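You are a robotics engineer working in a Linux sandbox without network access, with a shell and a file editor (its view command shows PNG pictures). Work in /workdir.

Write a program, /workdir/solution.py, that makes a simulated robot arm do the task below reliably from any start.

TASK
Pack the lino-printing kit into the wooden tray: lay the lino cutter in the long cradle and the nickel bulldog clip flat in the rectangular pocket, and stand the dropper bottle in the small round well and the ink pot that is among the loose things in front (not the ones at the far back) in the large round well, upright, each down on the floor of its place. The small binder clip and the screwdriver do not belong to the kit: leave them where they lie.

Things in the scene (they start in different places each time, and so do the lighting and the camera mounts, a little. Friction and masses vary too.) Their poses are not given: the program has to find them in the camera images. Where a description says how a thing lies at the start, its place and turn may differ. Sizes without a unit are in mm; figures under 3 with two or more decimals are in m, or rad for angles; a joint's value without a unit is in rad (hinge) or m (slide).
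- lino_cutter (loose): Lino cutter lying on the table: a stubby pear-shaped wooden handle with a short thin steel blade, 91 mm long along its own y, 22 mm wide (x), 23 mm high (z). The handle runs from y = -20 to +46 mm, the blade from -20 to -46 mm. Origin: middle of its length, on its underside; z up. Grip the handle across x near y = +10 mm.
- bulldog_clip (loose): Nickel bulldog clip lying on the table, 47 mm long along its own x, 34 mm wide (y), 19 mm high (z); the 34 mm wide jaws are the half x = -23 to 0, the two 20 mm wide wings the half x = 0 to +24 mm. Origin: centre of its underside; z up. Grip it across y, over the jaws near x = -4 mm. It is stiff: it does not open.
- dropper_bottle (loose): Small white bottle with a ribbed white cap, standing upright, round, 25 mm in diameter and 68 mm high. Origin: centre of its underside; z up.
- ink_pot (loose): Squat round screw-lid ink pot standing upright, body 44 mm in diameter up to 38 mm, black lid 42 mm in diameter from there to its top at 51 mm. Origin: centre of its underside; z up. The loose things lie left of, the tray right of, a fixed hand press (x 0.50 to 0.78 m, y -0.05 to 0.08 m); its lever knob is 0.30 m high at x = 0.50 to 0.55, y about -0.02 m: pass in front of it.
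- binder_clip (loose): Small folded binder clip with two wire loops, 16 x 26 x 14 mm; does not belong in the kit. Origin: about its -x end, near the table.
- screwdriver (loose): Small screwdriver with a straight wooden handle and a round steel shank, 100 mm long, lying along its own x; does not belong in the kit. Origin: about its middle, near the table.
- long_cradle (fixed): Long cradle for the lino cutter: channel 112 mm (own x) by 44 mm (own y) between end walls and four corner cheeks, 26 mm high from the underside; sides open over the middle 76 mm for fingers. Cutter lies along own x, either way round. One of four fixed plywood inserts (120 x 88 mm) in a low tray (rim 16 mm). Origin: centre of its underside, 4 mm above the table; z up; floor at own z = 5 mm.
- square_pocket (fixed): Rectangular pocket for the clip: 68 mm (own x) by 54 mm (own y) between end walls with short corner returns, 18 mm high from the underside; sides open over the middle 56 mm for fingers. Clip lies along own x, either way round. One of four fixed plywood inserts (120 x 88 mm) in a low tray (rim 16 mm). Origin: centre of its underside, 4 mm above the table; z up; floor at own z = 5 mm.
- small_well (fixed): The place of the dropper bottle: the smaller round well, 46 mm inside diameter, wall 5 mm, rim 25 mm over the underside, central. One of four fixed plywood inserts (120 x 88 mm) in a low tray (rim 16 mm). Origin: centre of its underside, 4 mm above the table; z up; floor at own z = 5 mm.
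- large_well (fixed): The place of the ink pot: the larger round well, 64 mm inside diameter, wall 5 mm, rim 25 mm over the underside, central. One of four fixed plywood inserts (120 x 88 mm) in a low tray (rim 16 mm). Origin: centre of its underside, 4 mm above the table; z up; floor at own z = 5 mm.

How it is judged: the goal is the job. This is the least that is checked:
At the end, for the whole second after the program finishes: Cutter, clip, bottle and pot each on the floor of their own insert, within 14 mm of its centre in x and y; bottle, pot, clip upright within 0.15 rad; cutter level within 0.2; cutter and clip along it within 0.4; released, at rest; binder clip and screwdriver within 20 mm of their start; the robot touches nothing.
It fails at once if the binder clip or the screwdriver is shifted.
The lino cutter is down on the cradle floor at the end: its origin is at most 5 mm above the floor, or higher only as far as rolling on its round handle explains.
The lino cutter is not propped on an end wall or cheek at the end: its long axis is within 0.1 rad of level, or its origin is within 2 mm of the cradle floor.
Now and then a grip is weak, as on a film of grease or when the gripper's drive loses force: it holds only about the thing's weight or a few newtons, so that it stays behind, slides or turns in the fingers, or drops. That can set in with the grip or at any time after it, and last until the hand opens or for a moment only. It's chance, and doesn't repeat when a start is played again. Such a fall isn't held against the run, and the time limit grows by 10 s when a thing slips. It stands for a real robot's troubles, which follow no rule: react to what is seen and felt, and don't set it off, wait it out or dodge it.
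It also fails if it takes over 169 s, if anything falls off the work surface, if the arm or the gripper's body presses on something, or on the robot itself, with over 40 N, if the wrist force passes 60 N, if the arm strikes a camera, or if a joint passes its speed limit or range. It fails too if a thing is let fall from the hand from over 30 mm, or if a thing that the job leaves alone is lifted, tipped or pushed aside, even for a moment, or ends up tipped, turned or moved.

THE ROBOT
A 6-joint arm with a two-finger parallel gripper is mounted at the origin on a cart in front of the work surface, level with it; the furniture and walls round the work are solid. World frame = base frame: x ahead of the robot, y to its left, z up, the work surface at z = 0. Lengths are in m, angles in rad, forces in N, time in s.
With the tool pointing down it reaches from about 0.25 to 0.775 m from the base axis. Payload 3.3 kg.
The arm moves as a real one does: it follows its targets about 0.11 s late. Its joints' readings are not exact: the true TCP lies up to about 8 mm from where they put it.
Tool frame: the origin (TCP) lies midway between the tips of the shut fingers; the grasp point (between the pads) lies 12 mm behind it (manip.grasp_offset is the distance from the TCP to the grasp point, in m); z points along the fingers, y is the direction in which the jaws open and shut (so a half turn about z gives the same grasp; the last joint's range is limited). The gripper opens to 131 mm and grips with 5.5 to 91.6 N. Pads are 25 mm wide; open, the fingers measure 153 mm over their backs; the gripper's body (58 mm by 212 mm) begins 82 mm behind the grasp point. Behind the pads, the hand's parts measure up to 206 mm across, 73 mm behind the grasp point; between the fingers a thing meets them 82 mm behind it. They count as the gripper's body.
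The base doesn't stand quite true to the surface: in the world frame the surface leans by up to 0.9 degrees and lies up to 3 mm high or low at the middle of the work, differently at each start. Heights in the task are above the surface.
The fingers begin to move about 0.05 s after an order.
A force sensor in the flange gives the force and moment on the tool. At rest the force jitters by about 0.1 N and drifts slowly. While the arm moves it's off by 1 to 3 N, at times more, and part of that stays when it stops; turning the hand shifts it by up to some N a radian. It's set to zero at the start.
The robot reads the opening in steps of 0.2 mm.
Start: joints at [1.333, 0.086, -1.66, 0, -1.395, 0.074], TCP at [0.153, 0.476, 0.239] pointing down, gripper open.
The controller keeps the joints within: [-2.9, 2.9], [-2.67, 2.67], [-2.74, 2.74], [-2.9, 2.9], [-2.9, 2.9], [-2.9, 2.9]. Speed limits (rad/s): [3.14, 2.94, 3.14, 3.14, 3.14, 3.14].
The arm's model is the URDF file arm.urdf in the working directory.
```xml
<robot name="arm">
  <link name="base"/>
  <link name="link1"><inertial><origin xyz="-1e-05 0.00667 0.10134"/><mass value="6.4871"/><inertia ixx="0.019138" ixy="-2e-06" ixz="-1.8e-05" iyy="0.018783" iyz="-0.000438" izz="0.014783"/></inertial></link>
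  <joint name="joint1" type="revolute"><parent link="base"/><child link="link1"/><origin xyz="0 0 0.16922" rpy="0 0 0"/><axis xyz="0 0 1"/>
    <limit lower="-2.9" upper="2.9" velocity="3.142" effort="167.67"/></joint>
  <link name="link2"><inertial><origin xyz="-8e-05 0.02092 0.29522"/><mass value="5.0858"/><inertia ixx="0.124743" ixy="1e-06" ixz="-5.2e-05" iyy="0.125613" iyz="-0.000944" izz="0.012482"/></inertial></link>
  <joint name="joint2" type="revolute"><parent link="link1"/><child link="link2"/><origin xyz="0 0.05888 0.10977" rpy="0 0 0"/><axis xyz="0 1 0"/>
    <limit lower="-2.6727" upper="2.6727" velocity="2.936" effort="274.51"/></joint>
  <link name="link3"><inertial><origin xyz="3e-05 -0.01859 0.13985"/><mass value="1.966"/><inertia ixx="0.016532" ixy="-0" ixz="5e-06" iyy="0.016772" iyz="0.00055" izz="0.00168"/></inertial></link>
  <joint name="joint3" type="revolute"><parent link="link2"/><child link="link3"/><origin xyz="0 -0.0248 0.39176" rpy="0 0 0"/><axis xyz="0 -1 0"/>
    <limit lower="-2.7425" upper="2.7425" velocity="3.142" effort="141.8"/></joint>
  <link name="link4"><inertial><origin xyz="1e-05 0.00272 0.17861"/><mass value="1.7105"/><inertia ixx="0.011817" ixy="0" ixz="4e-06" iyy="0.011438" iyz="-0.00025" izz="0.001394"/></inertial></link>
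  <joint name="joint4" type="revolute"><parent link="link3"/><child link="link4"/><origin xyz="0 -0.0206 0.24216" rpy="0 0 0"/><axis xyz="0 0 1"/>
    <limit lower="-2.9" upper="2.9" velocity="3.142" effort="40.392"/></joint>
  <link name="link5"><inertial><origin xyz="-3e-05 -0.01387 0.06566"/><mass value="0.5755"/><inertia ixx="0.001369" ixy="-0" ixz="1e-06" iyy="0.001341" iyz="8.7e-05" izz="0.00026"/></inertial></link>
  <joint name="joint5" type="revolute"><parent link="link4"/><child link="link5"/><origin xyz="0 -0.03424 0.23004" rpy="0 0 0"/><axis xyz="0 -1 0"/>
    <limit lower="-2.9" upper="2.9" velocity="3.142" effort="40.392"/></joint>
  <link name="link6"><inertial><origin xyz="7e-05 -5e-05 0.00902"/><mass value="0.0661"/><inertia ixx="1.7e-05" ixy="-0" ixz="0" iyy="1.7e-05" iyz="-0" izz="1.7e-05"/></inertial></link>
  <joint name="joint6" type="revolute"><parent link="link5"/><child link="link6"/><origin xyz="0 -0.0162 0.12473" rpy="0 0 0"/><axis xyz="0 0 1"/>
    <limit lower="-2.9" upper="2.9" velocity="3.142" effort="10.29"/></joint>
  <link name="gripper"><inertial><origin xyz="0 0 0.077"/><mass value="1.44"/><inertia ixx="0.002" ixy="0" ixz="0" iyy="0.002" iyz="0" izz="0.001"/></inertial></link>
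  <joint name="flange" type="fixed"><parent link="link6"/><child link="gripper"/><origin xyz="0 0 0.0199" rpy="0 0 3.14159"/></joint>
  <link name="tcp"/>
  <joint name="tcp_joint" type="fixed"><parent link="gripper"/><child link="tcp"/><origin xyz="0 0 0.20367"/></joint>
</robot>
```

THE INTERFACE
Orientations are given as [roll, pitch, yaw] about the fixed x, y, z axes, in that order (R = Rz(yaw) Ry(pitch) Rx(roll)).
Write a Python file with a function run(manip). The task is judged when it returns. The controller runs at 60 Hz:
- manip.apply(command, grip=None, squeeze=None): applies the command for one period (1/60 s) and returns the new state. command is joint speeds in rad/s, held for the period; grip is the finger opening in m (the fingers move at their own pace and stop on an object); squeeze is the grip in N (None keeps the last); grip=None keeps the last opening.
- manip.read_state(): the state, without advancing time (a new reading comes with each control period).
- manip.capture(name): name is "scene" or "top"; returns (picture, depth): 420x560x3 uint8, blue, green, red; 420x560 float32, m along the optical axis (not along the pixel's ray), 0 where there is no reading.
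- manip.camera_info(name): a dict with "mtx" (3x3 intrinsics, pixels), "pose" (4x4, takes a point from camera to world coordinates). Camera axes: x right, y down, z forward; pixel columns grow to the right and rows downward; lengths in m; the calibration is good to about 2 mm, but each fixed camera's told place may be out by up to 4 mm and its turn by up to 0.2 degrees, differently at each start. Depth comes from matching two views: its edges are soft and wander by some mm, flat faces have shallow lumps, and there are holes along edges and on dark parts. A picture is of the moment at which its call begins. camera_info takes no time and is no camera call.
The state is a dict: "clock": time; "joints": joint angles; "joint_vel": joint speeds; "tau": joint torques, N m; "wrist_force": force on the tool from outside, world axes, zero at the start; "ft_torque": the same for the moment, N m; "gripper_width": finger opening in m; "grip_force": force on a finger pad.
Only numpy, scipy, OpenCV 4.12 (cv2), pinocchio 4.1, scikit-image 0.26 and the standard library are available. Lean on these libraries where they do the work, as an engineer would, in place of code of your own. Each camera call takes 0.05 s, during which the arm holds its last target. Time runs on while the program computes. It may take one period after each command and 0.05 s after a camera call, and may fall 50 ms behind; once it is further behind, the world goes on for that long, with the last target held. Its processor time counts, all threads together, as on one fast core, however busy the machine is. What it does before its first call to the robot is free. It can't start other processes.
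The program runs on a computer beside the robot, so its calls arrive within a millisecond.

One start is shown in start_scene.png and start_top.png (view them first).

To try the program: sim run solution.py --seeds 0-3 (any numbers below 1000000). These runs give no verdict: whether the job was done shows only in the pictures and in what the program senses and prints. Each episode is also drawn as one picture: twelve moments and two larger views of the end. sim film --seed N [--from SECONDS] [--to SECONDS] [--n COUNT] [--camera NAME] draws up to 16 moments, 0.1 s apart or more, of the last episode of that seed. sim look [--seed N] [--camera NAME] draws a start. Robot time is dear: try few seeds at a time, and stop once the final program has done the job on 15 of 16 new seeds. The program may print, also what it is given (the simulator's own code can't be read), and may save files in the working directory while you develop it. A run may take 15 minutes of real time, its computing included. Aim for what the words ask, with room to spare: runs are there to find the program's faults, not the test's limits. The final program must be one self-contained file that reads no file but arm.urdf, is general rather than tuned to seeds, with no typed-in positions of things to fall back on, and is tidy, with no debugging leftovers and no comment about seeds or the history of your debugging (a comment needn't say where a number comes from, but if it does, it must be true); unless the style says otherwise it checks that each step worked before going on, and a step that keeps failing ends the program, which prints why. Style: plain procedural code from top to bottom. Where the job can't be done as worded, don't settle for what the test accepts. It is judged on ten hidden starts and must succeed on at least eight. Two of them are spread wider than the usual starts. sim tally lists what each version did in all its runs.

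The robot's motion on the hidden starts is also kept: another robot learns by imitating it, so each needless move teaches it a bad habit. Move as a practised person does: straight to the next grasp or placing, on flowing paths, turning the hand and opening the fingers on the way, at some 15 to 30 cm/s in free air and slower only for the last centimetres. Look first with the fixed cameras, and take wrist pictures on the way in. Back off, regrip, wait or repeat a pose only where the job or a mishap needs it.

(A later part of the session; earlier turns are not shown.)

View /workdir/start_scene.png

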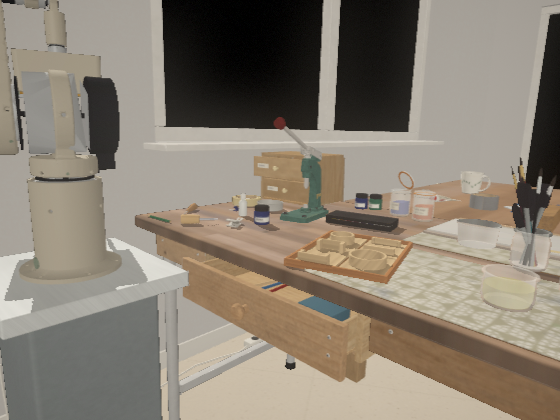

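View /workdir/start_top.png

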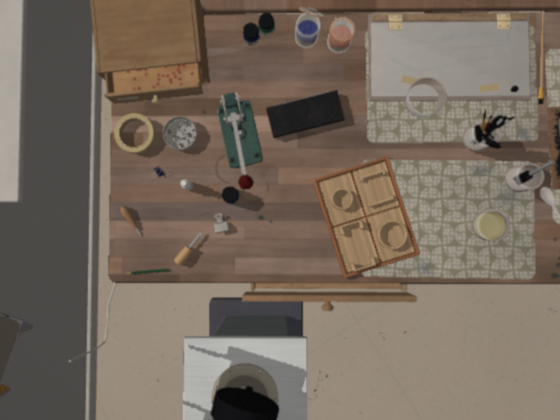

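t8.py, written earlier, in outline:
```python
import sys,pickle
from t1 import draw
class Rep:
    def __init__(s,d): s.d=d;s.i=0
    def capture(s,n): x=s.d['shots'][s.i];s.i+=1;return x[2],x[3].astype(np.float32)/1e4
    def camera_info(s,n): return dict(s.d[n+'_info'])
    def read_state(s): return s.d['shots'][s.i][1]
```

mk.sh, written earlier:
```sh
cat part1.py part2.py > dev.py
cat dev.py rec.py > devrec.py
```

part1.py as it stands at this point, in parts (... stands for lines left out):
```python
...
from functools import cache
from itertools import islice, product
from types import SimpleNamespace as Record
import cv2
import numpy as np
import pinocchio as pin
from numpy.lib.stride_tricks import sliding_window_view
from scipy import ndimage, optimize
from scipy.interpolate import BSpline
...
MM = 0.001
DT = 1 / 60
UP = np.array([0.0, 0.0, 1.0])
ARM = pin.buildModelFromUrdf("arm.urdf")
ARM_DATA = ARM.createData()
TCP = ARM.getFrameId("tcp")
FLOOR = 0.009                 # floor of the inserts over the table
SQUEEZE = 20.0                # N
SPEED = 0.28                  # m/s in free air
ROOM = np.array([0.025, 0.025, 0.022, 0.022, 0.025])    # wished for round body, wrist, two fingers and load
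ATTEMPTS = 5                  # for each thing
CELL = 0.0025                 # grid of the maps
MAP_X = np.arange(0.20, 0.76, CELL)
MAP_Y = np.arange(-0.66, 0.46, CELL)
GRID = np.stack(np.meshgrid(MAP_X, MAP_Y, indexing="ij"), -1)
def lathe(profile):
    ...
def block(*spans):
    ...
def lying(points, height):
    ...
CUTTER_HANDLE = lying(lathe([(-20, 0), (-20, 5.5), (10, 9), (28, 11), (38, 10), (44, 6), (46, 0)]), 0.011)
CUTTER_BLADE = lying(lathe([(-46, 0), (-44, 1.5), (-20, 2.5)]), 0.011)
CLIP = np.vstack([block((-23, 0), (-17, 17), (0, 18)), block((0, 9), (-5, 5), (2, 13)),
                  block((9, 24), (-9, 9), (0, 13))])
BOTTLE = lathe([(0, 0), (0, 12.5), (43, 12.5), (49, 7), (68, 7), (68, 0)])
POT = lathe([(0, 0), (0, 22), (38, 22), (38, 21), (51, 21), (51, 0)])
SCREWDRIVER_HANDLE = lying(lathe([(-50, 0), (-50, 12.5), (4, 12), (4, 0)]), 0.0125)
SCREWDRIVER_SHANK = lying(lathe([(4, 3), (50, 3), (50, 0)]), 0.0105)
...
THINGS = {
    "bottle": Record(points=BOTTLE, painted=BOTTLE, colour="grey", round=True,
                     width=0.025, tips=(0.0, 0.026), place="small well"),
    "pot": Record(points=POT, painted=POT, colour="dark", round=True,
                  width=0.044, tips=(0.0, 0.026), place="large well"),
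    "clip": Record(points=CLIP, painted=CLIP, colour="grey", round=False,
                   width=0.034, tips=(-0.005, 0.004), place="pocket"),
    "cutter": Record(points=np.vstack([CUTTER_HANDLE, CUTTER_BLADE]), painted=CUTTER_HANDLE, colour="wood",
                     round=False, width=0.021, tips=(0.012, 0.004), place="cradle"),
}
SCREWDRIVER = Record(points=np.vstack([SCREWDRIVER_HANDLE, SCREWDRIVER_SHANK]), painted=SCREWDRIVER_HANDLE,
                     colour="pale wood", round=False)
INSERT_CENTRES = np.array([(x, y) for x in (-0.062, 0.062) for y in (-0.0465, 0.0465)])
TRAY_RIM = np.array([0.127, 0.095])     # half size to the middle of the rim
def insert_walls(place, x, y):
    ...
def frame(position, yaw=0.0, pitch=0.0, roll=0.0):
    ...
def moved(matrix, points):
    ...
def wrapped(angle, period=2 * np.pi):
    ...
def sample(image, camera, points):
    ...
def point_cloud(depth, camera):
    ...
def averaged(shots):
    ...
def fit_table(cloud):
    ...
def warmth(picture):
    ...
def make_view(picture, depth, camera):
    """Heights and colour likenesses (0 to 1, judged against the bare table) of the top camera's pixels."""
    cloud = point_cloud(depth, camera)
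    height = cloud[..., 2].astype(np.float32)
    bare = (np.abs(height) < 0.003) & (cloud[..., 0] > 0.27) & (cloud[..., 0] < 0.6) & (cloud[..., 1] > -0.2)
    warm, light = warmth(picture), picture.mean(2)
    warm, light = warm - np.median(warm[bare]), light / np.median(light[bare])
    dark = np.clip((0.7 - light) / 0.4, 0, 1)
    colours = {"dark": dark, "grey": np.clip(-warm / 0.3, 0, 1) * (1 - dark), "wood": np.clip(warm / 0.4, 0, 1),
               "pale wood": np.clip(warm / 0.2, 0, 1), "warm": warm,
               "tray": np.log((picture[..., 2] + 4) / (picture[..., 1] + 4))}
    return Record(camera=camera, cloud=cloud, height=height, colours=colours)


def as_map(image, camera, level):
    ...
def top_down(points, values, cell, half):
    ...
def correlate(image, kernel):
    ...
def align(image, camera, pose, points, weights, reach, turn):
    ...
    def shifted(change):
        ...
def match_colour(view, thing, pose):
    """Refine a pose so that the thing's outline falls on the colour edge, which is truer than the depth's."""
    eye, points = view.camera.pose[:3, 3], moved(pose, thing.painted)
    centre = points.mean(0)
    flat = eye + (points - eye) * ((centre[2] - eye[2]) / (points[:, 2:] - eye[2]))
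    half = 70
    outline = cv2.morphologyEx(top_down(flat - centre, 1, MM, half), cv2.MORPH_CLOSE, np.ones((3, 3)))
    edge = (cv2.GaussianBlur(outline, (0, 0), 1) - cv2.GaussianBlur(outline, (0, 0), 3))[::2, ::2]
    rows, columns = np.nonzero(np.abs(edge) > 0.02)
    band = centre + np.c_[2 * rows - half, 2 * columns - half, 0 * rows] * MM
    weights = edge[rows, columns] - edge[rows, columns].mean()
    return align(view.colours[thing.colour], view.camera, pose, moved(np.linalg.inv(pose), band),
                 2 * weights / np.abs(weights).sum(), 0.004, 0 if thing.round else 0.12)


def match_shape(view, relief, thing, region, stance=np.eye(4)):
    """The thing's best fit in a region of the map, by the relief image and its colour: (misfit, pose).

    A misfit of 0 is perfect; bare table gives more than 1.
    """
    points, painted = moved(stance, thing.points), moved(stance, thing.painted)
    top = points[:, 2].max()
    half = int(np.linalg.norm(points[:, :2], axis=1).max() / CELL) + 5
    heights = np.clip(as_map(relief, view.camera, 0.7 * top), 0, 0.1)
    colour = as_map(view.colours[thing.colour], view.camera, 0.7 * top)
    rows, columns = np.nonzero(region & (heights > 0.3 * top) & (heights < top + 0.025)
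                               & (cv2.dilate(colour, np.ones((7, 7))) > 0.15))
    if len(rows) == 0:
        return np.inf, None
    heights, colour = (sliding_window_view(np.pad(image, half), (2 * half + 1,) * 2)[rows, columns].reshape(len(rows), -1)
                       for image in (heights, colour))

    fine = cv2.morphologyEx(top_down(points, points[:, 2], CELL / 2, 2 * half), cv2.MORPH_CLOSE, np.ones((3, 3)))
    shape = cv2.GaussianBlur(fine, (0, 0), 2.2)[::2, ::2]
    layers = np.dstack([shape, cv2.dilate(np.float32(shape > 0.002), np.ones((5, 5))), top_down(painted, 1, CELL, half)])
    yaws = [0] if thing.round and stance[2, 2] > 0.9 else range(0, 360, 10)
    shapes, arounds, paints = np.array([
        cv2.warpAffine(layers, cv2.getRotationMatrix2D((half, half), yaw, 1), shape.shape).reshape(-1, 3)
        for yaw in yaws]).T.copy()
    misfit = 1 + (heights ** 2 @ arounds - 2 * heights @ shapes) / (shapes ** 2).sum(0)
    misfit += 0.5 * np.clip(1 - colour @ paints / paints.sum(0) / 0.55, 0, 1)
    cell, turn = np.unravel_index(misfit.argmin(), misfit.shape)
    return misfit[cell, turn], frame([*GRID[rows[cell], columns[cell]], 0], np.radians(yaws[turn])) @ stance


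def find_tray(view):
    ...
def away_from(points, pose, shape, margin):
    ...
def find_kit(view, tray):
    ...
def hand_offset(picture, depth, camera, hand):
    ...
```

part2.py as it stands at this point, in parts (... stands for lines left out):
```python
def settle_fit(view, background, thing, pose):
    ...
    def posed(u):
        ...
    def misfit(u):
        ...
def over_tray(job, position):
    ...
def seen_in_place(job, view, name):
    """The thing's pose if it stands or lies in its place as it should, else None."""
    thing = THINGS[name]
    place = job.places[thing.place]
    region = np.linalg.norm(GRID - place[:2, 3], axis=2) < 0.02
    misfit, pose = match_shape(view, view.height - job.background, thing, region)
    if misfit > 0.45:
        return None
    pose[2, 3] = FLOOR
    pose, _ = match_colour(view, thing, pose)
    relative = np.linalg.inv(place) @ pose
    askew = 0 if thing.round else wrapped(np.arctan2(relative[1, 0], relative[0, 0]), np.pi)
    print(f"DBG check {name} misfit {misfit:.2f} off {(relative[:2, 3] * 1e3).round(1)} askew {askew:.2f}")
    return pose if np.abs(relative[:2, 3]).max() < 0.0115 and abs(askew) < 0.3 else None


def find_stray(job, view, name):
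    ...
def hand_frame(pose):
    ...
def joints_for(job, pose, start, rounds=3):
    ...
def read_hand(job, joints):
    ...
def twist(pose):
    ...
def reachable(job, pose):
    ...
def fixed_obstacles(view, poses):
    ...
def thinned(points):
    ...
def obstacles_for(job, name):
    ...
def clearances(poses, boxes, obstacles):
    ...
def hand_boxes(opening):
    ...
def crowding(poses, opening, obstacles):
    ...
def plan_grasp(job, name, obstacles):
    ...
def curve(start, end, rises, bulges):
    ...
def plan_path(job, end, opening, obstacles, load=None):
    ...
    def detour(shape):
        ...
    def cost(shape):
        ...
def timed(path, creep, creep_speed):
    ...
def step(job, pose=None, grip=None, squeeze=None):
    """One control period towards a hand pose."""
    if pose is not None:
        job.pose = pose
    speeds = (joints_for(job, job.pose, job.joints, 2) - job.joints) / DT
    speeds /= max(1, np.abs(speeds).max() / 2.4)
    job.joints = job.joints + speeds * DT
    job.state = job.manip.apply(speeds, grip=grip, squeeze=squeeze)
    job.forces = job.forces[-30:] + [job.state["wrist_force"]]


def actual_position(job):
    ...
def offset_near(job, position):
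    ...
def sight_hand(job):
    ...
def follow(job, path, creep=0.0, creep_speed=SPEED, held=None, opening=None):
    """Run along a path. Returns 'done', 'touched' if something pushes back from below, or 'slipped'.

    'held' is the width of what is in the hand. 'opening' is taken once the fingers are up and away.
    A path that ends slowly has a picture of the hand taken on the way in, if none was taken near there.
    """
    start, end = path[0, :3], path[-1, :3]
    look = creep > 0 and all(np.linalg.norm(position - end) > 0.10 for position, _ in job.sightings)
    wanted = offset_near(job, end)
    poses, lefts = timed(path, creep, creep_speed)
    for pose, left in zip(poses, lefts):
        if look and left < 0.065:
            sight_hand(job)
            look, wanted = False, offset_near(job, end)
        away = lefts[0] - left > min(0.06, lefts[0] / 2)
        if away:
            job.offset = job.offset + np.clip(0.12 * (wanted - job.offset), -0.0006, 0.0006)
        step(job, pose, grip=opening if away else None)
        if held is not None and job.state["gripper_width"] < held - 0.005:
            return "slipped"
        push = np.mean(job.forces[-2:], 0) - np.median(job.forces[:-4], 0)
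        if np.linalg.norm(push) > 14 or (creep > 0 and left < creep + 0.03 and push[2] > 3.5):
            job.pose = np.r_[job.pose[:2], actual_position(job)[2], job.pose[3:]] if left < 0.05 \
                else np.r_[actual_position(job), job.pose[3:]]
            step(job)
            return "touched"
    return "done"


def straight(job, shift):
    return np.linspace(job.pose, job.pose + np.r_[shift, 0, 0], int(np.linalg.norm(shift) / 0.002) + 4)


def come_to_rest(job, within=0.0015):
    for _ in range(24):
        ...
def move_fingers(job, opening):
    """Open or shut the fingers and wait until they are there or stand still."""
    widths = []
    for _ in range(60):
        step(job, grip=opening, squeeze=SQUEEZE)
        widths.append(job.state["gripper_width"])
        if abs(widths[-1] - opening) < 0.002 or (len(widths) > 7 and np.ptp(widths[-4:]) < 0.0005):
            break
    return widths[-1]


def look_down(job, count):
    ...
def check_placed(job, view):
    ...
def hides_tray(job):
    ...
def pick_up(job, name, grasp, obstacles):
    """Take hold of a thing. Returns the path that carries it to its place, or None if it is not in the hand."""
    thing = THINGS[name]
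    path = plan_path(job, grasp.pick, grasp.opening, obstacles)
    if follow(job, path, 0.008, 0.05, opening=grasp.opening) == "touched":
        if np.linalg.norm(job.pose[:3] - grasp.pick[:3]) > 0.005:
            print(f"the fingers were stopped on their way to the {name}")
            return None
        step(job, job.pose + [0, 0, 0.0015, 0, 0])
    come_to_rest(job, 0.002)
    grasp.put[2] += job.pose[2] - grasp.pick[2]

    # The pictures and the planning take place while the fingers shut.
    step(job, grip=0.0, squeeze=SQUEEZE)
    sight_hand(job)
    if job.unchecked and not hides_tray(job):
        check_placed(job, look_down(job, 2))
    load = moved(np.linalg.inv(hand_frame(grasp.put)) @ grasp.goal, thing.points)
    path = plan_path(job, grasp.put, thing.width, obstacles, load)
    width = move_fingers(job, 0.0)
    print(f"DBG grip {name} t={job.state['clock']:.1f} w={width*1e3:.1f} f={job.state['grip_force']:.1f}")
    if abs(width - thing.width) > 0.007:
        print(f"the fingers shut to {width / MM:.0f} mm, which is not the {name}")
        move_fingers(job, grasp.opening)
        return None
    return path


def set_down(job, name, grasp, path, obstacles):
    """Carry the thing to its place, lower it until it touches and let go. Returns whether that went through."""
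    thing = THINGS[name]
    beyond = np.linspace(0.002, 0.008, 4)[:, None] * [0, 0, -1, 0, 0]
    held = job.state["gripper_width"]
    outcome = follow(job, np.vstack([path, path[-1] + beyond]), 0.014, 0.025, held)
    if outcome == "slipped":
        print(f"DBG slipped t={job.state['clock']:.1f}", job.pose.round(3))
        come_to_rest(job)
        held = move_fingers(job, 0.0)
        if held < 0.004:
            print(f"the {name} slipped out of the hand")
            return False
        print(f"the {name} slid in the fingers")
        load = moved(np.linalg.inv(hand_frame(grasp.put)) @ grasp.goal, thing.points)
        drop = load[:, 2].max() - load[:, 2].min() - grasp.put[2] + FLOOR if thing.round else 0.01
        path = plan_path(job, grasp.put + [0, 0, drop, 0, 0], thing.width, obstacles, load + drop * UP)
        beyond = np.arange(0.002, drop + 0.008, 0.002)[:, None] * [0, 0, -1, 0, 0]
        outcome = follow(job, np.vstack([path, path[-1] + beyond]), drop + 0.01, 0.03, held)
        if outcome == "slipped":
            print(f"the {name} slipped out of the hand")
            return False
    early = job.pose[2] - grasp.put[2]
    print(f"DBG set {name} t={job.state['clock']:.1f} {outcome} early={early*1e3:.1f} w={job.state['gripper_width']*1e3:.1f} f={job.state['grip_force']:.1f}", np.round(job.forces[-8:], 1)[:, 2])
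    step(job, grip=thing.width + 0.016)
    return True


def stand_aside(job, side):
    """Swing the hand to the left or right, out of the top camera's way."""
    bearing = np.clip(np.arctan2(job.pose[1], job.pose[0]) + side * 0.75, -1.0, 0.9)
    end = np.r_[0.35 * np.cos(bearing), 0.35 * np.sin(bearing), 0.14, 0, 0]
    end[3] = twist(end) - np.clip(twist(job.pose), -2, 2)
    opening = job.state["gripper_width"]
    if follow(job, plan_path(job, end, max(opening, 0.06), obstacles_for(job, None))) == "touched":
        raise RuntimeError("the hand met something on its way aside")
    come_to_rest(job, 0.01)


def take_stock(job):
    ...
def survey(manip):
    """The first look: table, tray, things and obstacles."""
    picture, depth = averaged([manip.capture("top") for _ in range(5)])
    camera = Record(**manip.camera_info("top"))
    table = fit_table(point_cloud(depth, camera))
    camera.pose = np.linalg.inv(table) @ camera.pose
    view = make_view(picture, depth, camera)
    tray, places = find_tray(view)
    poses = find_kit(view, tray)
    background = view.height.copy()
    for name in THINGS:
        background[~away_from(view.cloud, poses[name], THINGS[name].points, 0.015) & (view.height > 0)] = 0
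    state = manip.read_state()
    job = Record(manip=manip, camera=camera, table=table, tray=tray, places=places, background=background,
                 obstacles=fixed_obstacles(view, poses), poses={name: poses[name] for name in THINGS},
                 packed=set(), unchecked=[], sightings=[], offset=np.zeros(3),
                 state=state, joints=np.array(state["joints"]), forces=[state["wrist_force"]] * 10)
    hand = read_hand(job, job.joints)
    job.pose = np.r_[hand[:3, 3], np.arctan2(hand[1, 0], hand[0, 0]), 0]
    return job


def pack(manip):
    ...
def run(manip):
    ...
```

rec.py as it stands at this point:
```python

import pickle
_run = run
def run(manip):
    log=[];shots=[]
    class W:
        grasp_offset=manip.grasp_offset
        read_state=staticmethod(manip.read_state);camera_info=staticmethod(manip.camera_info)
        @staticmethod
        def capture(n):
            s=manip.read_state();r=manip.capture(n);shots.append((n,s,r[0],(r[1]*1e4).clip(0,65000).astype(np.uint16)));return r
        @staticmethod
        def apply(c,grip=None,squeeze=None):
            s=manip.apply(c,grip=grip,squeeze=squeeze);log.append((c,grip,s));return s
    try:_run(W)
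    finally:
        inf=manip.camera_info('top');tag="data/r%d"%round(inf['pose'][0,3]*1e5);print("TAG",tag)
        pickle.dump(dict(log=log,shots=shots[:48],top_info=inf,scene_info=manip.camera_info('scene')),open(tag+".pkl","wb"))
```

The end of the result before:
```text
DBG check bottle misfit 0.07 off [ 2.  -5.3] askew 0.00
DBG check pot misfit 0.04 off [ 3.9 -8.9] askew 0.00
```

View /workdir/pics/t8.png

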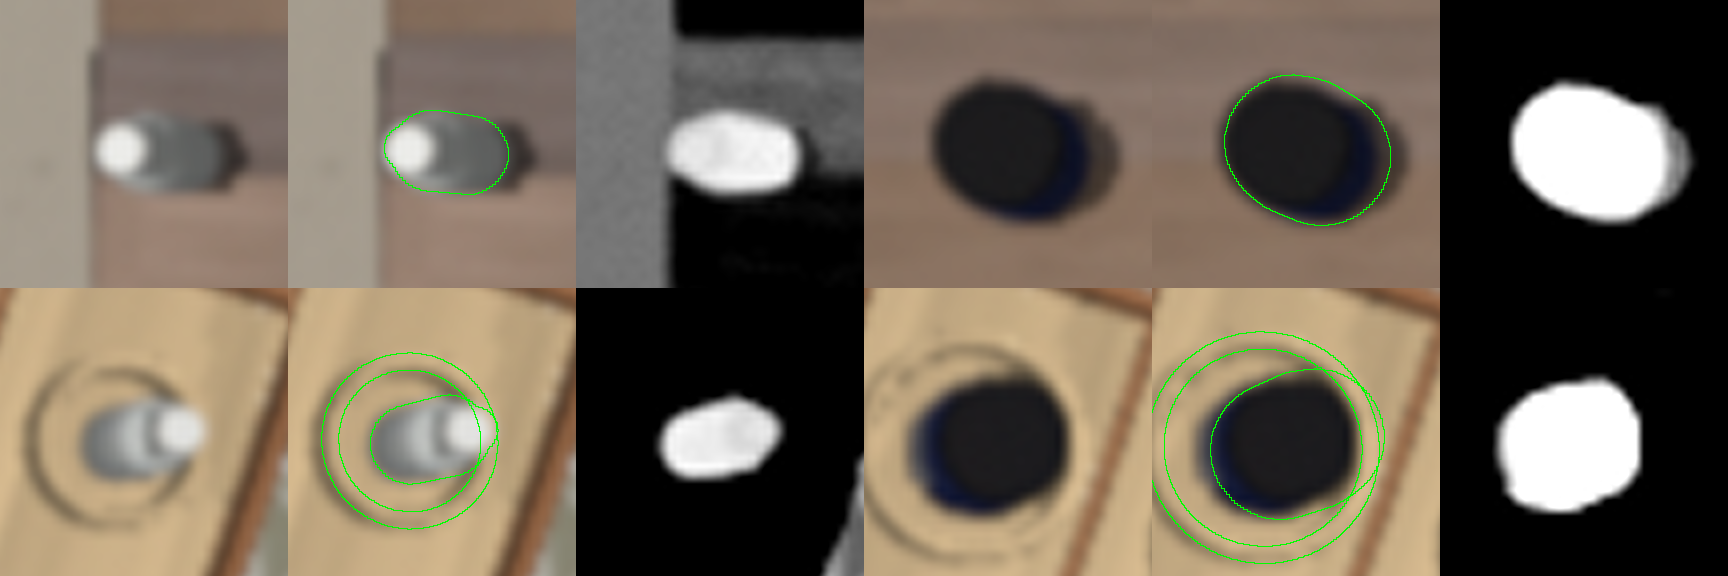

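```bash
cd /workdir; python - <<'E'
s=open('part1.py').read()
s=s.replace("region, stance=np.eye(4)):","region, stance=np.eye(4), base=0.0):").replace("""    A misfit of 0 is perfect; bare table gives more than 1.""","""    The thing rests at the height 'base'. A misfit of 0 is perfect; bare table gives more than 1.""")
blk='''    fine = cv2.morphologyEx(top_down(points, points[:, 2], CELL / 2, 2 * half), cv2.MORPH_CLOSE, np.ones((3, 3)))
    shape = cv2.GaussianBlur(fine, (0, 0), 2.2)[::2, ::2]
'''
s=s.replace(blk,"")
s=s.replace("    heights = np.clip(as_map(relief",blk+"    level = base + (fine ** 3).sum() / (fine ** 2).sum()\n    heights = np.clip(as_map(relief").replace("view.camera, 0.7 * top)","view.camera, level)")
s=s.replace("columns[cell]], 0], np.radians","columns[cell]], base], np.radians")
s=s.replace("0.004, 0 if thing.round","0.006, 0 if thing.round")
s=s.replace('''    dark = np.clip((0.7 - light) / 0.4, 0, 1)
    colours = {"dark": dark, ''','''    dark = np.clip((0.65 - light) / 0.35, 0, 1)
    colours = {"dark": dark * np.clip(0.4 - warm / 0.3, 0, 1),
               ''')
open('part1.py','w').write(s)
s=open('part2.py').read()
s=s.replace("job.background, thing, region)\n","job.background, thing, region, base=FLOOR)\n").replace("    pose[2, 3] = FLOOR\n","")
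s=s.replace("""    job.forces = job.forces[-30:] + [job.state["wrist_force"]]\n""","")
s=s.replace(""", forces=[state["wrist_force"]] * 10""","")
i=s.index("        push = np.mean(job.forces");j=s.index("def straight")
s=s[:i]+'''        forces = forces[-24:] + [job.state["wrist_force"]]
        push = np.mean(forces[-2:], 0) - np.median(forces[:-3], 0)
        threshold = 2.0 if left < creep else 5.0 if creep > 0 and left < creep + 0.03 else np.inf
        if np.linalg.norm(push) > 15 or push[2] > threshold:
            print("DBG push", push.round(1), round(left, 4))
            step(job, np.r_[actual_position(job) + 0.0005 * np.sign(push[2]) * UP, job.pose[3:]])
            return "touched"
    return "done"


'''+s[j:]
s=s.replace("    poses, lefts = timed(path, creep, creep_speed)\n","    poses, lefts = timed(path, creep, creep_speed)\n    forces = [job.manip.read_state()[\"wrist_force\"]] * 4\n")
s=s.replace("np.linspace(0.002, 0.008, 4)[:, None]","np.array([[0.0015], [0.003]])").replace("0.014, 0.025, held)","0.009, 0.02, held)").replace("drop + 0.008, 0.002","drop + 0.004, 0.002")
s=s.replace(", np.round(job.forces[-8:], 1)[:, 2])",")")
s=s.replace("""    step(job, grip=thing.width + 0.016)
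""","""    step(job, grip=thing.width + 0.016)
    sight_hand(job)
    move_fingers(job, thing.width + 0.016)
""").replace("abs(widths[-1] - opening) < 0.002","abs(widths[-1] - opening) < 0.005 < opening").replace("side * 0.75","side * 0.62")
s=s.replace("follow(job, path, 0.008, 0.05,","follow(job, path, 0.006, 0.035,")
open('part2.py','w').write(s)
s=open('rec.py').read()
s=s.replace("astype(np.uint16)));return r","""astype(np.uint16)))
            if SCENE and abs(s['joint_vel']).max()<.08 and s['clock']>1 and len(log)!=last[0]:
                last[0]=len(log);x=manip.capture('scene');scenes.append((manip.read_state(),x[0],x[1].astype(np.float16)))
            return r""").replace("log=[];shots=[]","log=[];shots=[];scenes=[];last=[0];SCENE=True").replace("shots=shots[:48]","shots=shots[:38],scenes=scenes[:12]")
open('rec.py','w').write(s)
E
sh mk.sh; OMP_NUM_THREADS=1 python t8.py;  sim run devrec.py --seeds 0-3
```

```text
DBG check bottle misfit 0.07 off [ 2.  -5.1] askew 0.00
DBG check pot misfit 0.04 off [0.5 0.7] askew 0.00
seed 0: ran (37.11 s, 0.31 s of it while the program computed)
  peaks (forces smoothed over 0.04 s; joint_speed as a share of its limit): {'wrist_N': 19.2, 'joint_speed': 0.28}
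  printed:
    DBG plan bottle t=0.6 [0.463 0.33  0.026 0.524 0.   ] [ 0.513 -0.455  0.035 -0.863  0.   ] 0.051000000000000004
    DBG path (0.0, 0.065, 0.0, 0.0) 0.0 1
    DBG sight [0.435 0.341 0.104] [0. 0. 0.] [ 7.4 -1.   1.7]
    DBG sight [0.457 0.331 0.026] [ 7.4 -1.   1.7] [-0.9 -0.3  0.4]
    DBG path (0.065, 0.065, 0.06, 0.13) 0.0 7
    DBG grip bottle t=3.3 w=24.2 f=20.0
    DBG sight [ 0.471 -0.43   0.098] [ 6.9 -1.1  1.9] [-6.7 -1.5  0.2]
    DBG push [-0.3 -0.4  5.2] 0.0011
    DBG set bottle t=8.0 touched early=2.5 w=24.2 f=20.0
    DBG sight [ 0.515 -0.454  0.035] [ 0.2 -2.6  2.1] [-0.6 -0.9 -0.9]
    DBG plan pot t=8.1 [0.553 0.21  0.026 0.262 0.   ] [ 0.544 -0.367  0.035 -0.863  0.   ] 0.06999999999999999
    DBG path (0.065, 0.065, 0.0, 0.21) 0.0 11
    DBG sight [0.492 0.198 0.087] [ 6.9 -1.1  1.9] [-2.5 -1.  -0.1]
    DBG sight [0.549 0.212 0.026] [ 4.8 -2.   1.8] [ 0.1 -0.5 -0.5]
    DBG check bottle misfit 0.08 off [ 2.1 -5.4] askew 0.00
    DBG path (0.065, 0.065, 0.13, 0.13) 0.0 11
    DBG grip pot t=12.6 w=43.3 f=20.0
    DBG push [0.2 0.5 2.1] 0.0006
    DBG set pot t=16.6 touched early=1.3 w=43.3 f=20.0
    DBG sight [ 0.546 -0.365  0.034] [-0.2 -3.2  1.5] [0.7 0.7 0. ]
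    DBG plan clip t=16.8 [ 0.464  0.213  0.004 -0.572 -0.   ] [ 0.401 -0.415  0.013 -0.339  0.   ] 0.06
    DBG path (0.065, 0.065, 0.06, 0.21) 0.02 13
    DBG sight [0.459 0.215 0.004] [ 5.1 -2.1  1.7] [ 0.4 -0.  -0.6]
    DBG check pot misfit 0.04 off [0.7 2.8] askew 0.00
    DBG path (0.065, 0.065, 0.0, 0.06) 0.0 2
    DBG grip clip t=21.0 w=33.4 f=20.0
    DBG sight [ 0.382 -0.384  0.076] [ 0.2 -2.7  1.9] [ 0.4 -0.2 -0.7]
    DBG push [-0.6 -0.   3.5] 0.0012
    DBG set clip t=25.0 touched early=1.1 w=33.4 f=20.0
    DBG sight [ 0.401 -0.413  0.012] [ 0.4 -2.9  1.4] [-0.6 -0.4 -0.4]
    DBG plan cutter t=25.2 [0.34  0.282 0.004 1.251 0.   ] [ 0.438 -0.33   0.013 -0.339  0.   ] 0.047
    DBG path (0.065, 0.065, 0.0, 0.0) 0.0 1
    DBG sight [0.336 0.248 0.069] [ 6.1 -1.6  1.6] [-0.4  0.9  0.4]
    DBG sight [0.335 0.284 0.004] [ 5.8 -1.   1.9] [ 1.3  0.5 -0.1]
    DBG check clip misfit 0.05 off [-3.4 -2.3] askew 0.00
    DBG path (0.065, 0.065, 0.0, 0.0) 0.0 1
    DBG grip cutter t=29.5 w=20.8 f=20.0
    DBG push [-0.8  0.8  5.6] 0.0005
    DBG set cutter t=33.5 touched early=-0.2 w=20.8 f=20.0
    DBG sight [ 0.439 -0.327  0.011] [ 0.2 -3.   1.2] [-1.   1.  -0.4]
    DBG path (0.065, 0.0, 0.0, 0.0) 0.0 1
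    DBG check cutter misfit 0.07 off [ 0.7 -0.3] askew -0.09
    the kit is packed
    TAG data/r41805
seed 1: ran (35.48 s, 0.44 s of it while the program computed)
  peaks (forces smoothed over 0.04 s; joint_speed as a share of its limit): {'wrist_N': 21.4, 'joint_speed': 0.32}
  printed:
    DBG plan bottle t=0.6 [0.502 0.151 0.026 0.262 0.   ] [ 0.529 -0.335  0.035 -0.733  0.   ] 0.051000000000000004
    DBG path (0.0, 0.065, 0.0, 0.0) 0.0 1
    DBG sight [0.478 0.171 0.1  ] [0. 0. 0.] [-1.2  2.1 -1.2]
    DBG sight [0.504 0.149 0.029] [-1.2  2.1 -1.2] [-0.  -0.2 -0.4]
    DBG path (0.09, 0.065, 0.13, 0.06) 0.01 22
    DBG grip bottle t=3.8 w=24.2 f=20.0
    DBG sight [ 0.505 -0.311  0.102] [-1.2  2.  -1.4] [-2.1 -1.2 -1.1]
    DBG push [-0.3  0.7  5.1] 0.0006
    DBG set bottle t=7.6 touched early=-0.0 w=24.2 f=20.0
    DBG sight [ 0.533 -0.336  0.037] [-3.3  0.8 -2.5] [-0.3  0.  -0.4]
    DBG plan pot t=7.7 [0.376 0.236 0.026 0.262 0.   ] [ 0.411 -0.373  0.035 -0.995  0.   ] 0.06999999999999999
    DBG path (0.065, 0.065, 0.06, 0.06) 0.0 4
    DBG sight [0.363 0.199 0.095] [-1.2  2.1 -1.3] [-0.2  1.2  0.2]
    DBG sight [0.378 0.233 0.028] [-1.3  3.  -1.1] [0.4 0.5 0.4]
    DBG check bottle misfit 0.09 off [-2.8 -2.5] askew 0.00
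    DBG path (0.065, 0.065, 0.0, 0.0) 0.0 1
    DBG grip pot t=11.7 w=43.3 f=20.0
    DBG sight [ 0.413 -0.341  0.102] [-3.4  0.8 -2.5] [-0.4  1.1  0.8]
    DBG push [-1.3  1.7  8.5] 0.001
    DBG set pot t=15.7 touched early=0.6 w=43.3 f=20.0
    DBG sight [ 0.415 -0.375  0.037] [-3.7  1.7 -2. ] [-0.2 -0.3  0.3]
    DBG plan clip t=15.8 [0.444 0.181 0.004 1.515 0.   ] [ 0.378 -0.286  0.013  0.314  0.   ] 0.06
    DBG path (0.065, 0.065, 0.0, 0.13) 0.0 5
    DBG sight [0.447 0.18  0.007] [-1.2  2.4 -1.3] [ 1.6 -0.8  0.3]
    DBG check pot misfit 0.01 off [-5.6 -0.9] askew 0.00
    DBG path (0.065, 0.065, 0.06, 0.0) 0.0 3
    DBG grip clip t=20.2 w=33.4 f=20.0
    DBG sight [ 0.385 -0.255  0.078] [-3.7  1.6 -1.9] [-1.4 -0.7  0.3]
    DBG push [-0.1  0.2  2.6] 0.0014
    DBG set clip t=23.6 touched early=1.3 w=33.4 f=20.0
    DBG sight [ 0.383 -0.288  0.015] [-4.5  1.1 -1.7] [ 0.  -1.  -0.4]
    DBG plan cutter t=23.8 [0.461 0.3   0.004 2.463 0.   ] [ 0.512 -0.243  0.013  0.314  0.   ] 0.035
    DBG path (0.065, 0.065, 0.06, 0.06) 0.0 4
    DBG sight [0.437 0.263 0.072] [-0.9  2.8 -1. ] [ 0.3 -1.8  0.2]
    DBG sight [0.462 0.299 0.006] [-0.6  1.7 -0.9] [ 0.5 -0.8  0.6]
    DBG check clip misfit 0.08 off [ 0.3 -1.3] askew -0.00
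    DBG path (0.065, 0.065, 0.13, 0.13) 0.0 10
    DBG grip cutter t=27.8 w=20.3 f=19.8
    DBG set cutter t=31.8 done early=-3.0 w=20.3 f=19.8
    DBG sight [ 0.518 -0.244  0.015] [-3.8  0.9 -2.4] [ 0.1 -1.6 -0.2]
    DBG path (0.065, 0.0, 0.0, 0.0) 0.0 1
    DBG check cutter misfit 0.08 off [ 2.6 -2.8] askew -0.03
    the kit is packed
    TAG data/r43669
seed 2: ran (37.73 s, 0.53 s of it while the program computed)
  peaks (forces smoothed over 0.04 s; joint_speed as a share of its limit): {'wrist_N': 18.8, 'joint_speed': 0.38}
  printed:
    DBG plan bottle t=0.7 [0.491 0.246 0.026 1.571 0.   ] [ 0.42  -0.438  0.035  0.241  0.   ] 0.051000000000000004
    DBG path (0.0, 0.065, 0.0, 0.0) 0.0 1
    DBG sight [0.466 0.26  0.101] [0. 0. 0.] [ 6.4 -1.5 -0.2]
    DBG sight [0.486 0.247 0.028] [ 6.4 -1.5 -0.2] [ 0.8 -0.1 -0.1]
    DBG path (0.065, 0.065, 0.13, 0.0) 0.04 11
    DBG grip bottle t=3.6 w=24.0 f=20.0
    DBG sight [ 0.417 -0.402  0.098] [ 6.8 -1.5 -0.3] [-7.2 -1.4 -0.6]
    DBG push [-0.4  0.9  7.2] 0.0009
    DBG set bottle t=8.0 touched early=0.5 w=24.0 f=20.0
    DBG sight [ 0.42  -0.436  0.036] [-0.3 -3.  -0.8] [ 0.1 -0.7 -0. ]
    DBG plan pot t=8.1 [0.44  0.294 0.026 1.309 0.   ] [ 0.565 -0.384  0.035 -0.806  0.   ] 0.06999999999999999
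    DBG path (0.065, 0.065, 0.13, 0.06) 0.01 8
    DBG sight [0.433 0.296 0.028] [ 7.  -1.6 -0.3] [ 0.   1.2 -0.1]
    DBG check bottle misfit 0.10 off [ 0.  -4.9] askew 0.00
    DBG path (0.065, 0.065, 0.13, 0.06) 0.0 8
    DBG grip pot t=12.6 w=43.5 f=20.0
    DBG sight [ 0.539 -0.354  0.098] [-0.3 -3.2 -0.9] [ 1.2  0.8 -0.1]
    DBG push [ 1.2 -0.2  3.6] 0.0008
    DBG set pot t=17.0 touched early=0.4 w=43.5 f=20.0
    DBG sight [ 0.565 -0.381  0.036] [ 0.8 -2.5 -0.9] [ 0.7 -1.2 -0.3]
    DBG plan clip t=17.1 [ 0.551  0.317  0.004 -0.173  0.   ] [ 0.441 -0.348  0.013 -0.283  0.   ] 0.06
    DBG path (0.09, 0.065, 0.13, 0.21) 0.01 32
    DBG sight [0.544 0.318 0.006] [ 7.  -1.2 -0.3] [-0.6  1.2  0.3]
    DBG check pot misfit 0.03 off [-1.3 -4.6] askew 0.00
    DBG path (0.065, 0.065, 0.06, 0.06) 0.0 4
    DBG grip clip t=21.8 w=33.4 f=20.0
    DBG push [0.  0.1 5.1] 0.0011
    DBG set clip t=25.9 touched early=1.0 w=33.4 f=20.0
    DBG sight [ 0.441 -0.345  0.014] [ 0.2 -3.3 -0.9] [-0.1  0.7 -0.4]
    DBG plan cutter t=26.1 [ 0.433  0.014  0.01   1.187 -0.5  ] [ 0.55  -0.476  0.019 -0.283 -0.5  ] 0.047
    DBG path (0.065, 0.065, 0.0, 0.0) 0.0 1
    DBG sight [ 0.432 -0.018  0.079] [ 4.5 -1.8 -0.6] [-2.7 -2.1  0.9]
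    DBG sight [0.431 0.018 0.011] [ 2.  -3.8  0.3] [ 1.2  0.6 -3.3]
    DBG path (0.065, 0.09, 0.0, 0.06) 0.0 21
    DBG grip cutter t=29.7 w=19.0 f=18.7
    DBG set cutter t=33.5 done early=-3.0 w=19.0 f=18.7
    DBG sight [ 0.55  -0.473  0.019] [ 0.9 -3.5 -1.1] [ 1.4 -1.8  0.7]
    DBG path (0.065, 0.0, 0.0, 0.0) 0.0 1
    DBG check clip misfit 0.08 off [-0.1 -2.1] askew -0.02
    DBG check cutter misfit 0.05 off [-1.5 -1.5] askew -0.05
    the kit is packed
    TAG data/r40084
seed 3: ran (34.1 s, 0.4 s of it while the program computed)
  peaks (forces smoothed over 0.04 s; joint_speed as a share of its limit): {'wrist_N': 21.72, 'joint_speed': 0.28}
  printed:
    DBG plan bottle t=0.5 [ 0.429 -0.023  0.026  0.     0.   ] [ 0.44  -0.412  0.035 -0.727  0.   ] 0.051000000000000004
    DBG path (0.0, 0.065, 0.0, 0.0) 0.0 1
    DBG sight [0.411 0.006 0.099] [0. 0. 0.] [ 0.1 -6.4  5.1]
    DBG sight [ 0.429 -0.017  0.022] [ 0.1 -6.4  5.1] [-0.3 -0.2  0.2]
    DBG path (0.065, 0.065, 0.0, 0.0) 0.0 1
    DBG grip bottle t=4.0 w=24.0 f=20.0
    DBG sight [ 0.441 -0.376  0.095] [-0.  -6.5  5.2] [-0.9  2.4  1.3]
    DBG push [0.1 0.  6.4] 0.001
    DBG set bottle t=7.2 touched early=0.7 w=24.0 f=20.0
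    DBG sight [ 0.442 -0.408  0.029] [-0.9 -4.1  6.5] [ 0.2 -0.7  0.3]
    DBG plan pot t=7.3 [0.488 0.14  0.026 0.785 0.   ] [ 0.564 -0.404  0.035 -0.727  0.   ] 0.06999999999999999
    DBG path (0.065, 0.065, 0.0, 0.13) 0.0 6
    DBG sight [0.443 0.125 0.086] [ 0.  -6.4  5.2] [ 1.5 -0.  -0.3]
    DBG sight [0.488 0.147 0.022] [ 1.4 -6.4  4.9] [ 0.2 -0.3 -1.3]
    DBG check bottle misfit 0.08 off [-2.3 -4.2] askew 0.00
    DBG path (0.065, 0.065, 0.21, 0.0) 0.05 18
    DBG grip pot t=11.7 w=43.3 f=20.0
    DBG sight [ 0.557 -0.37   0.091] [-0.9 -4.3  6.6] [-0.2 -0.4 -0.3]
    DBG push [ 0.4 -0.3  5.1] 0.0009
    DBG set pot t=15.8 touched early=0.5 w=43.3 f=20.0
    DBG sight [ 0.566 -0.4    0.029] [-1.  -4.7  6.3] [-0.  -0.7 -0.5]
    DBG plan clip t=15.9 [ 0.454  0.072  0.007  0.393 -0.25 ] [ 0.554 -0.312  0.016  0.059 -0.25 ] 0.06
    DBG path (0.065, 0.065, 0.0, 0.06) 0.0 2
    DBG sight [0.454 0.078 0.004] [ 1.1 -6.6  4.4] [-1.1  1.8  0.3]
    DBG path (0.065, 0.065, 0.0, 0.0) 0.0 1
    DBG grip clip t=19.4 w=33.4 f=20.0
    DBG push [-1.8  0.8  7.7] 0.0012
    DBG set clip t=22.6 touched early=1.3 w=33.4 f=20.0
    DBG sight [ 0.555 -0.307  0.011] [-1.  -5.   6.1] [-1.4 -0.5 -0.7]
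    DBG plan cutter t=22.7 [ 0.482  0.228  0.004  1.53  -0.   ] [ 0.423 -0.319  0.013  0.059  0.   ] 0.047
    DBG path (0.065, 0.065, 0.13, 0.13) 0.0 10
    DBG sight [0.481 0.235 0.002] [ 1.3 -6.5  3.9] [ 2.1 -0.8  0.1]
    DBG check pot misfit 0.03 off [ 0.1 -4.6] askew 0.00
    DBG check clip misfit 0.08 off [-2.  -4.1] askew 0.02
    DBG path (0.065, 0.065, 0.06, 0.13) 0.01 8
    DBG grip cutter t=26.6 w=20.7 f=20.0
    DBG push [-0.4  0.5  3.6] 0.001
    DBG set cutter t=30.5 touched early=1.5 w=20.7 f=20.0
    DBG sight [ 0.426 -0.316  0.007] [-1.1 -4.7  6.4] [-0.7 -1.5 -1.6]
    DBG path (0.065, 0.0, 0.0, 0.0) 0.0 1
    DBG check cutter misfit 0.06 off [ 0.8 -3.4] askew 0.04
    the kit is packed
    TAG data/r39959
seed 0 drawn, picture: /workdir/pics/film_22_0.png
seed 1 drawn, picture: /workdir/pics/film_22_1.png
seed 2 drawn, picture: /workdir/pics/film_22_2.png
seed 3 drawn, picture: /workdir/pics/film_22_3.png
4 run
```

View /workdir/pics/film_22_2.png

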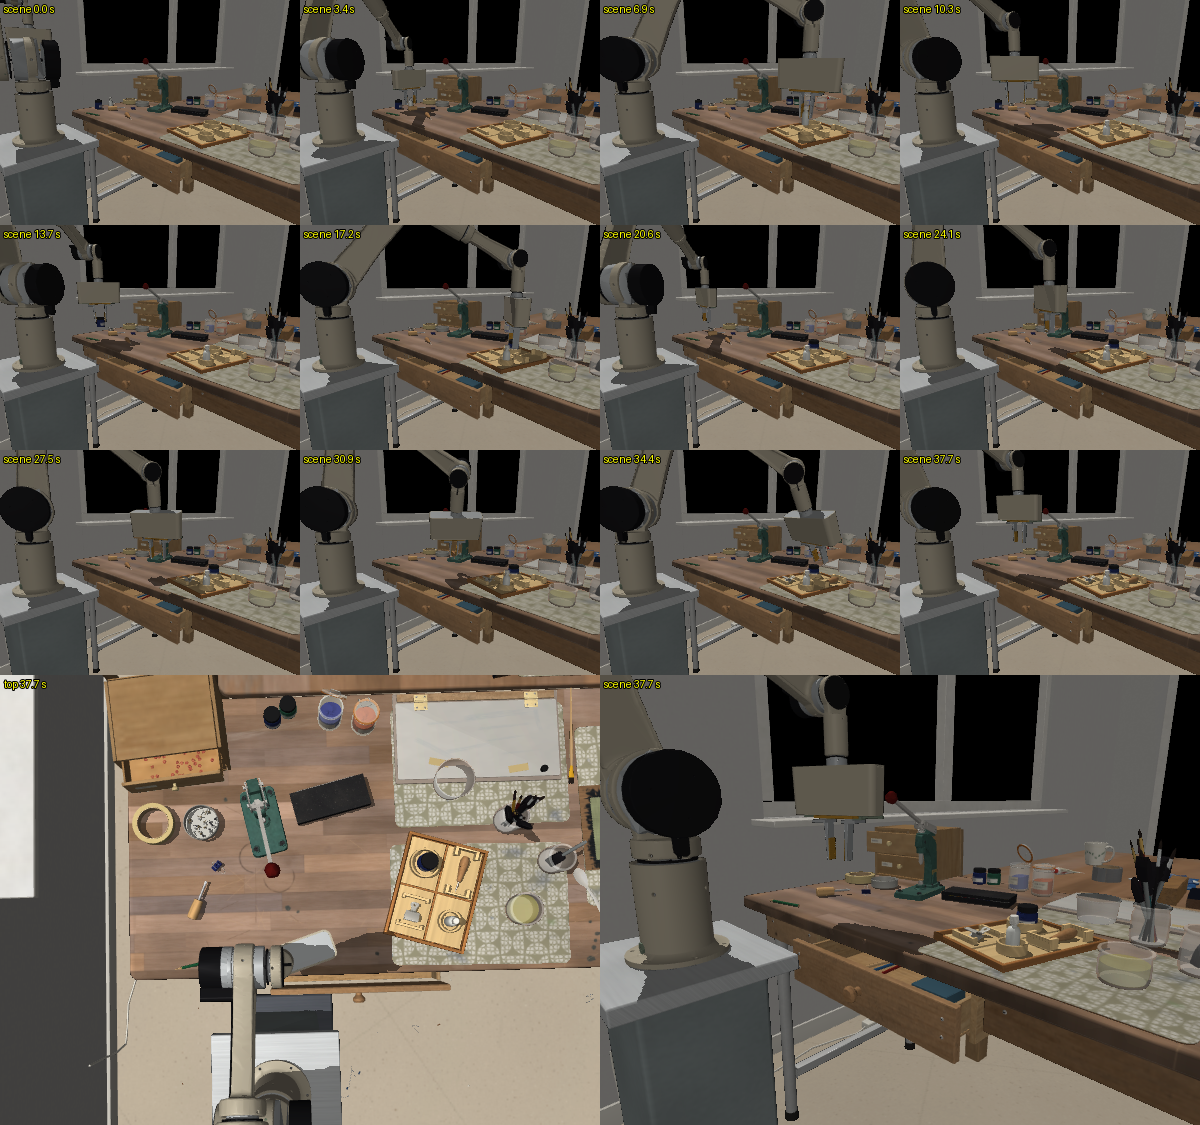

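```bash
cd /workdir; cat > t9.py <<'E'
from t8 import *
import glob
res=[]
for f in glob.glob('data/r*.pkl'):
    d=pickle.load(open(f,'rb'));m=Rep(d);job=survey(m);cam=job.camera
    for n,s,pic,dep in d['shots'][5:]:
        dep=dep.astype(np.float32)/1e4;H=read_hand(job,s['joints']);o=hand_offset(pic,dep,cam,H)
        if o is None: continue
        H=frame(o)@H;w=warmth(pic);r=[]
        for sy in (-1,1):
            x,y=np.mgrid[-14:15,92:118:.5]*MM;P=moved(H,np.dstack([x,sy*y,0*x-.2037]))
            dd=sample(dep,cam,P);pd=moved(np.linalg.inv(cam.pose),P)[...,2]
            ok=~((dd>0.3)&(dd<pd-.03)).any(1)&(abs(dd-pd)[:,0]<.01)
            if ok.sum()<15:r.append(np.nan);continue
            p=sample(w,cam,P)[ok].mean(0);p=p-p[:5].mean();k=np.argmax(p>.1);r.append(y[0,k]*1e3)
        if np.isfinite(r).all(): res.append(np.mean(r));print(f,H[:2,3].round(2),r)
print(np.mean(res),np.std(res))
E
OMP_NUM_THREADS=1 python t9.py
cat > t10.py <<'E'
from t8 import *
import glob
rows=[]
for f in sorted(glob.glob('data/r*.pkl'))[:4]:
    d=pickle.load(open(f,'rb'));S=Record(**d['scene_info']);row=[]
    for s,pic,dep in d['scenes'][:8]:
        pin.forwardKinematics(ARM,ARM_DATA,s['joints']);p=pin.updateFramePlacement(ARM,ARM_DATA,TCP).translation
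        dn=p[:2]-S.pose[:2,3];dn/=np.linalg.norm(dn);zz,uu=np.mgrid[.07:-.05:-.0005,-.06:.06:.0005]
        row.append(sample(pic,S,np.dstack([p[0]+uu*dn[1],p[1]-uu*dn[0],p[2]+zz])))
    rows.append(np.hstack((row+[row[0]*0]*8)[:8]))
cv2.imwrite('pics/t10.png',np.vstack(rows))
E
python t10.py
```

View /workdir/pics/t10.png

```text
nan nan
numpy/_core/fromnumeric.py:3860: RuntimeWarning: Mean of empty slice.
  return _methods._mean(a, axis=axis, dtype=dtype,
numpy/_core/_methods.py:144: RuntimeWarning: invalid value encountered in scalar divide
  ret = ret.dtype.type(ret / rcount)
numpy/_core/_methods.py:222: RuntimeWarning: Degrees of freedom <= 0 for slice
  ret = _var(a, axis=axis, dtype=dtype, out=out, ddof=ddof,
numpy/_core/_methods.py:180: RuntimeWarning: invalid value encountered in divide
  arrmean = um.true_divide(arrmean, div, out=arrmean,
numpy/_core/_methods.py:214: RuntimeWarning: invalid value encountered in scalar divide
  ret = ret.dtype.type(ret / rcount)
```

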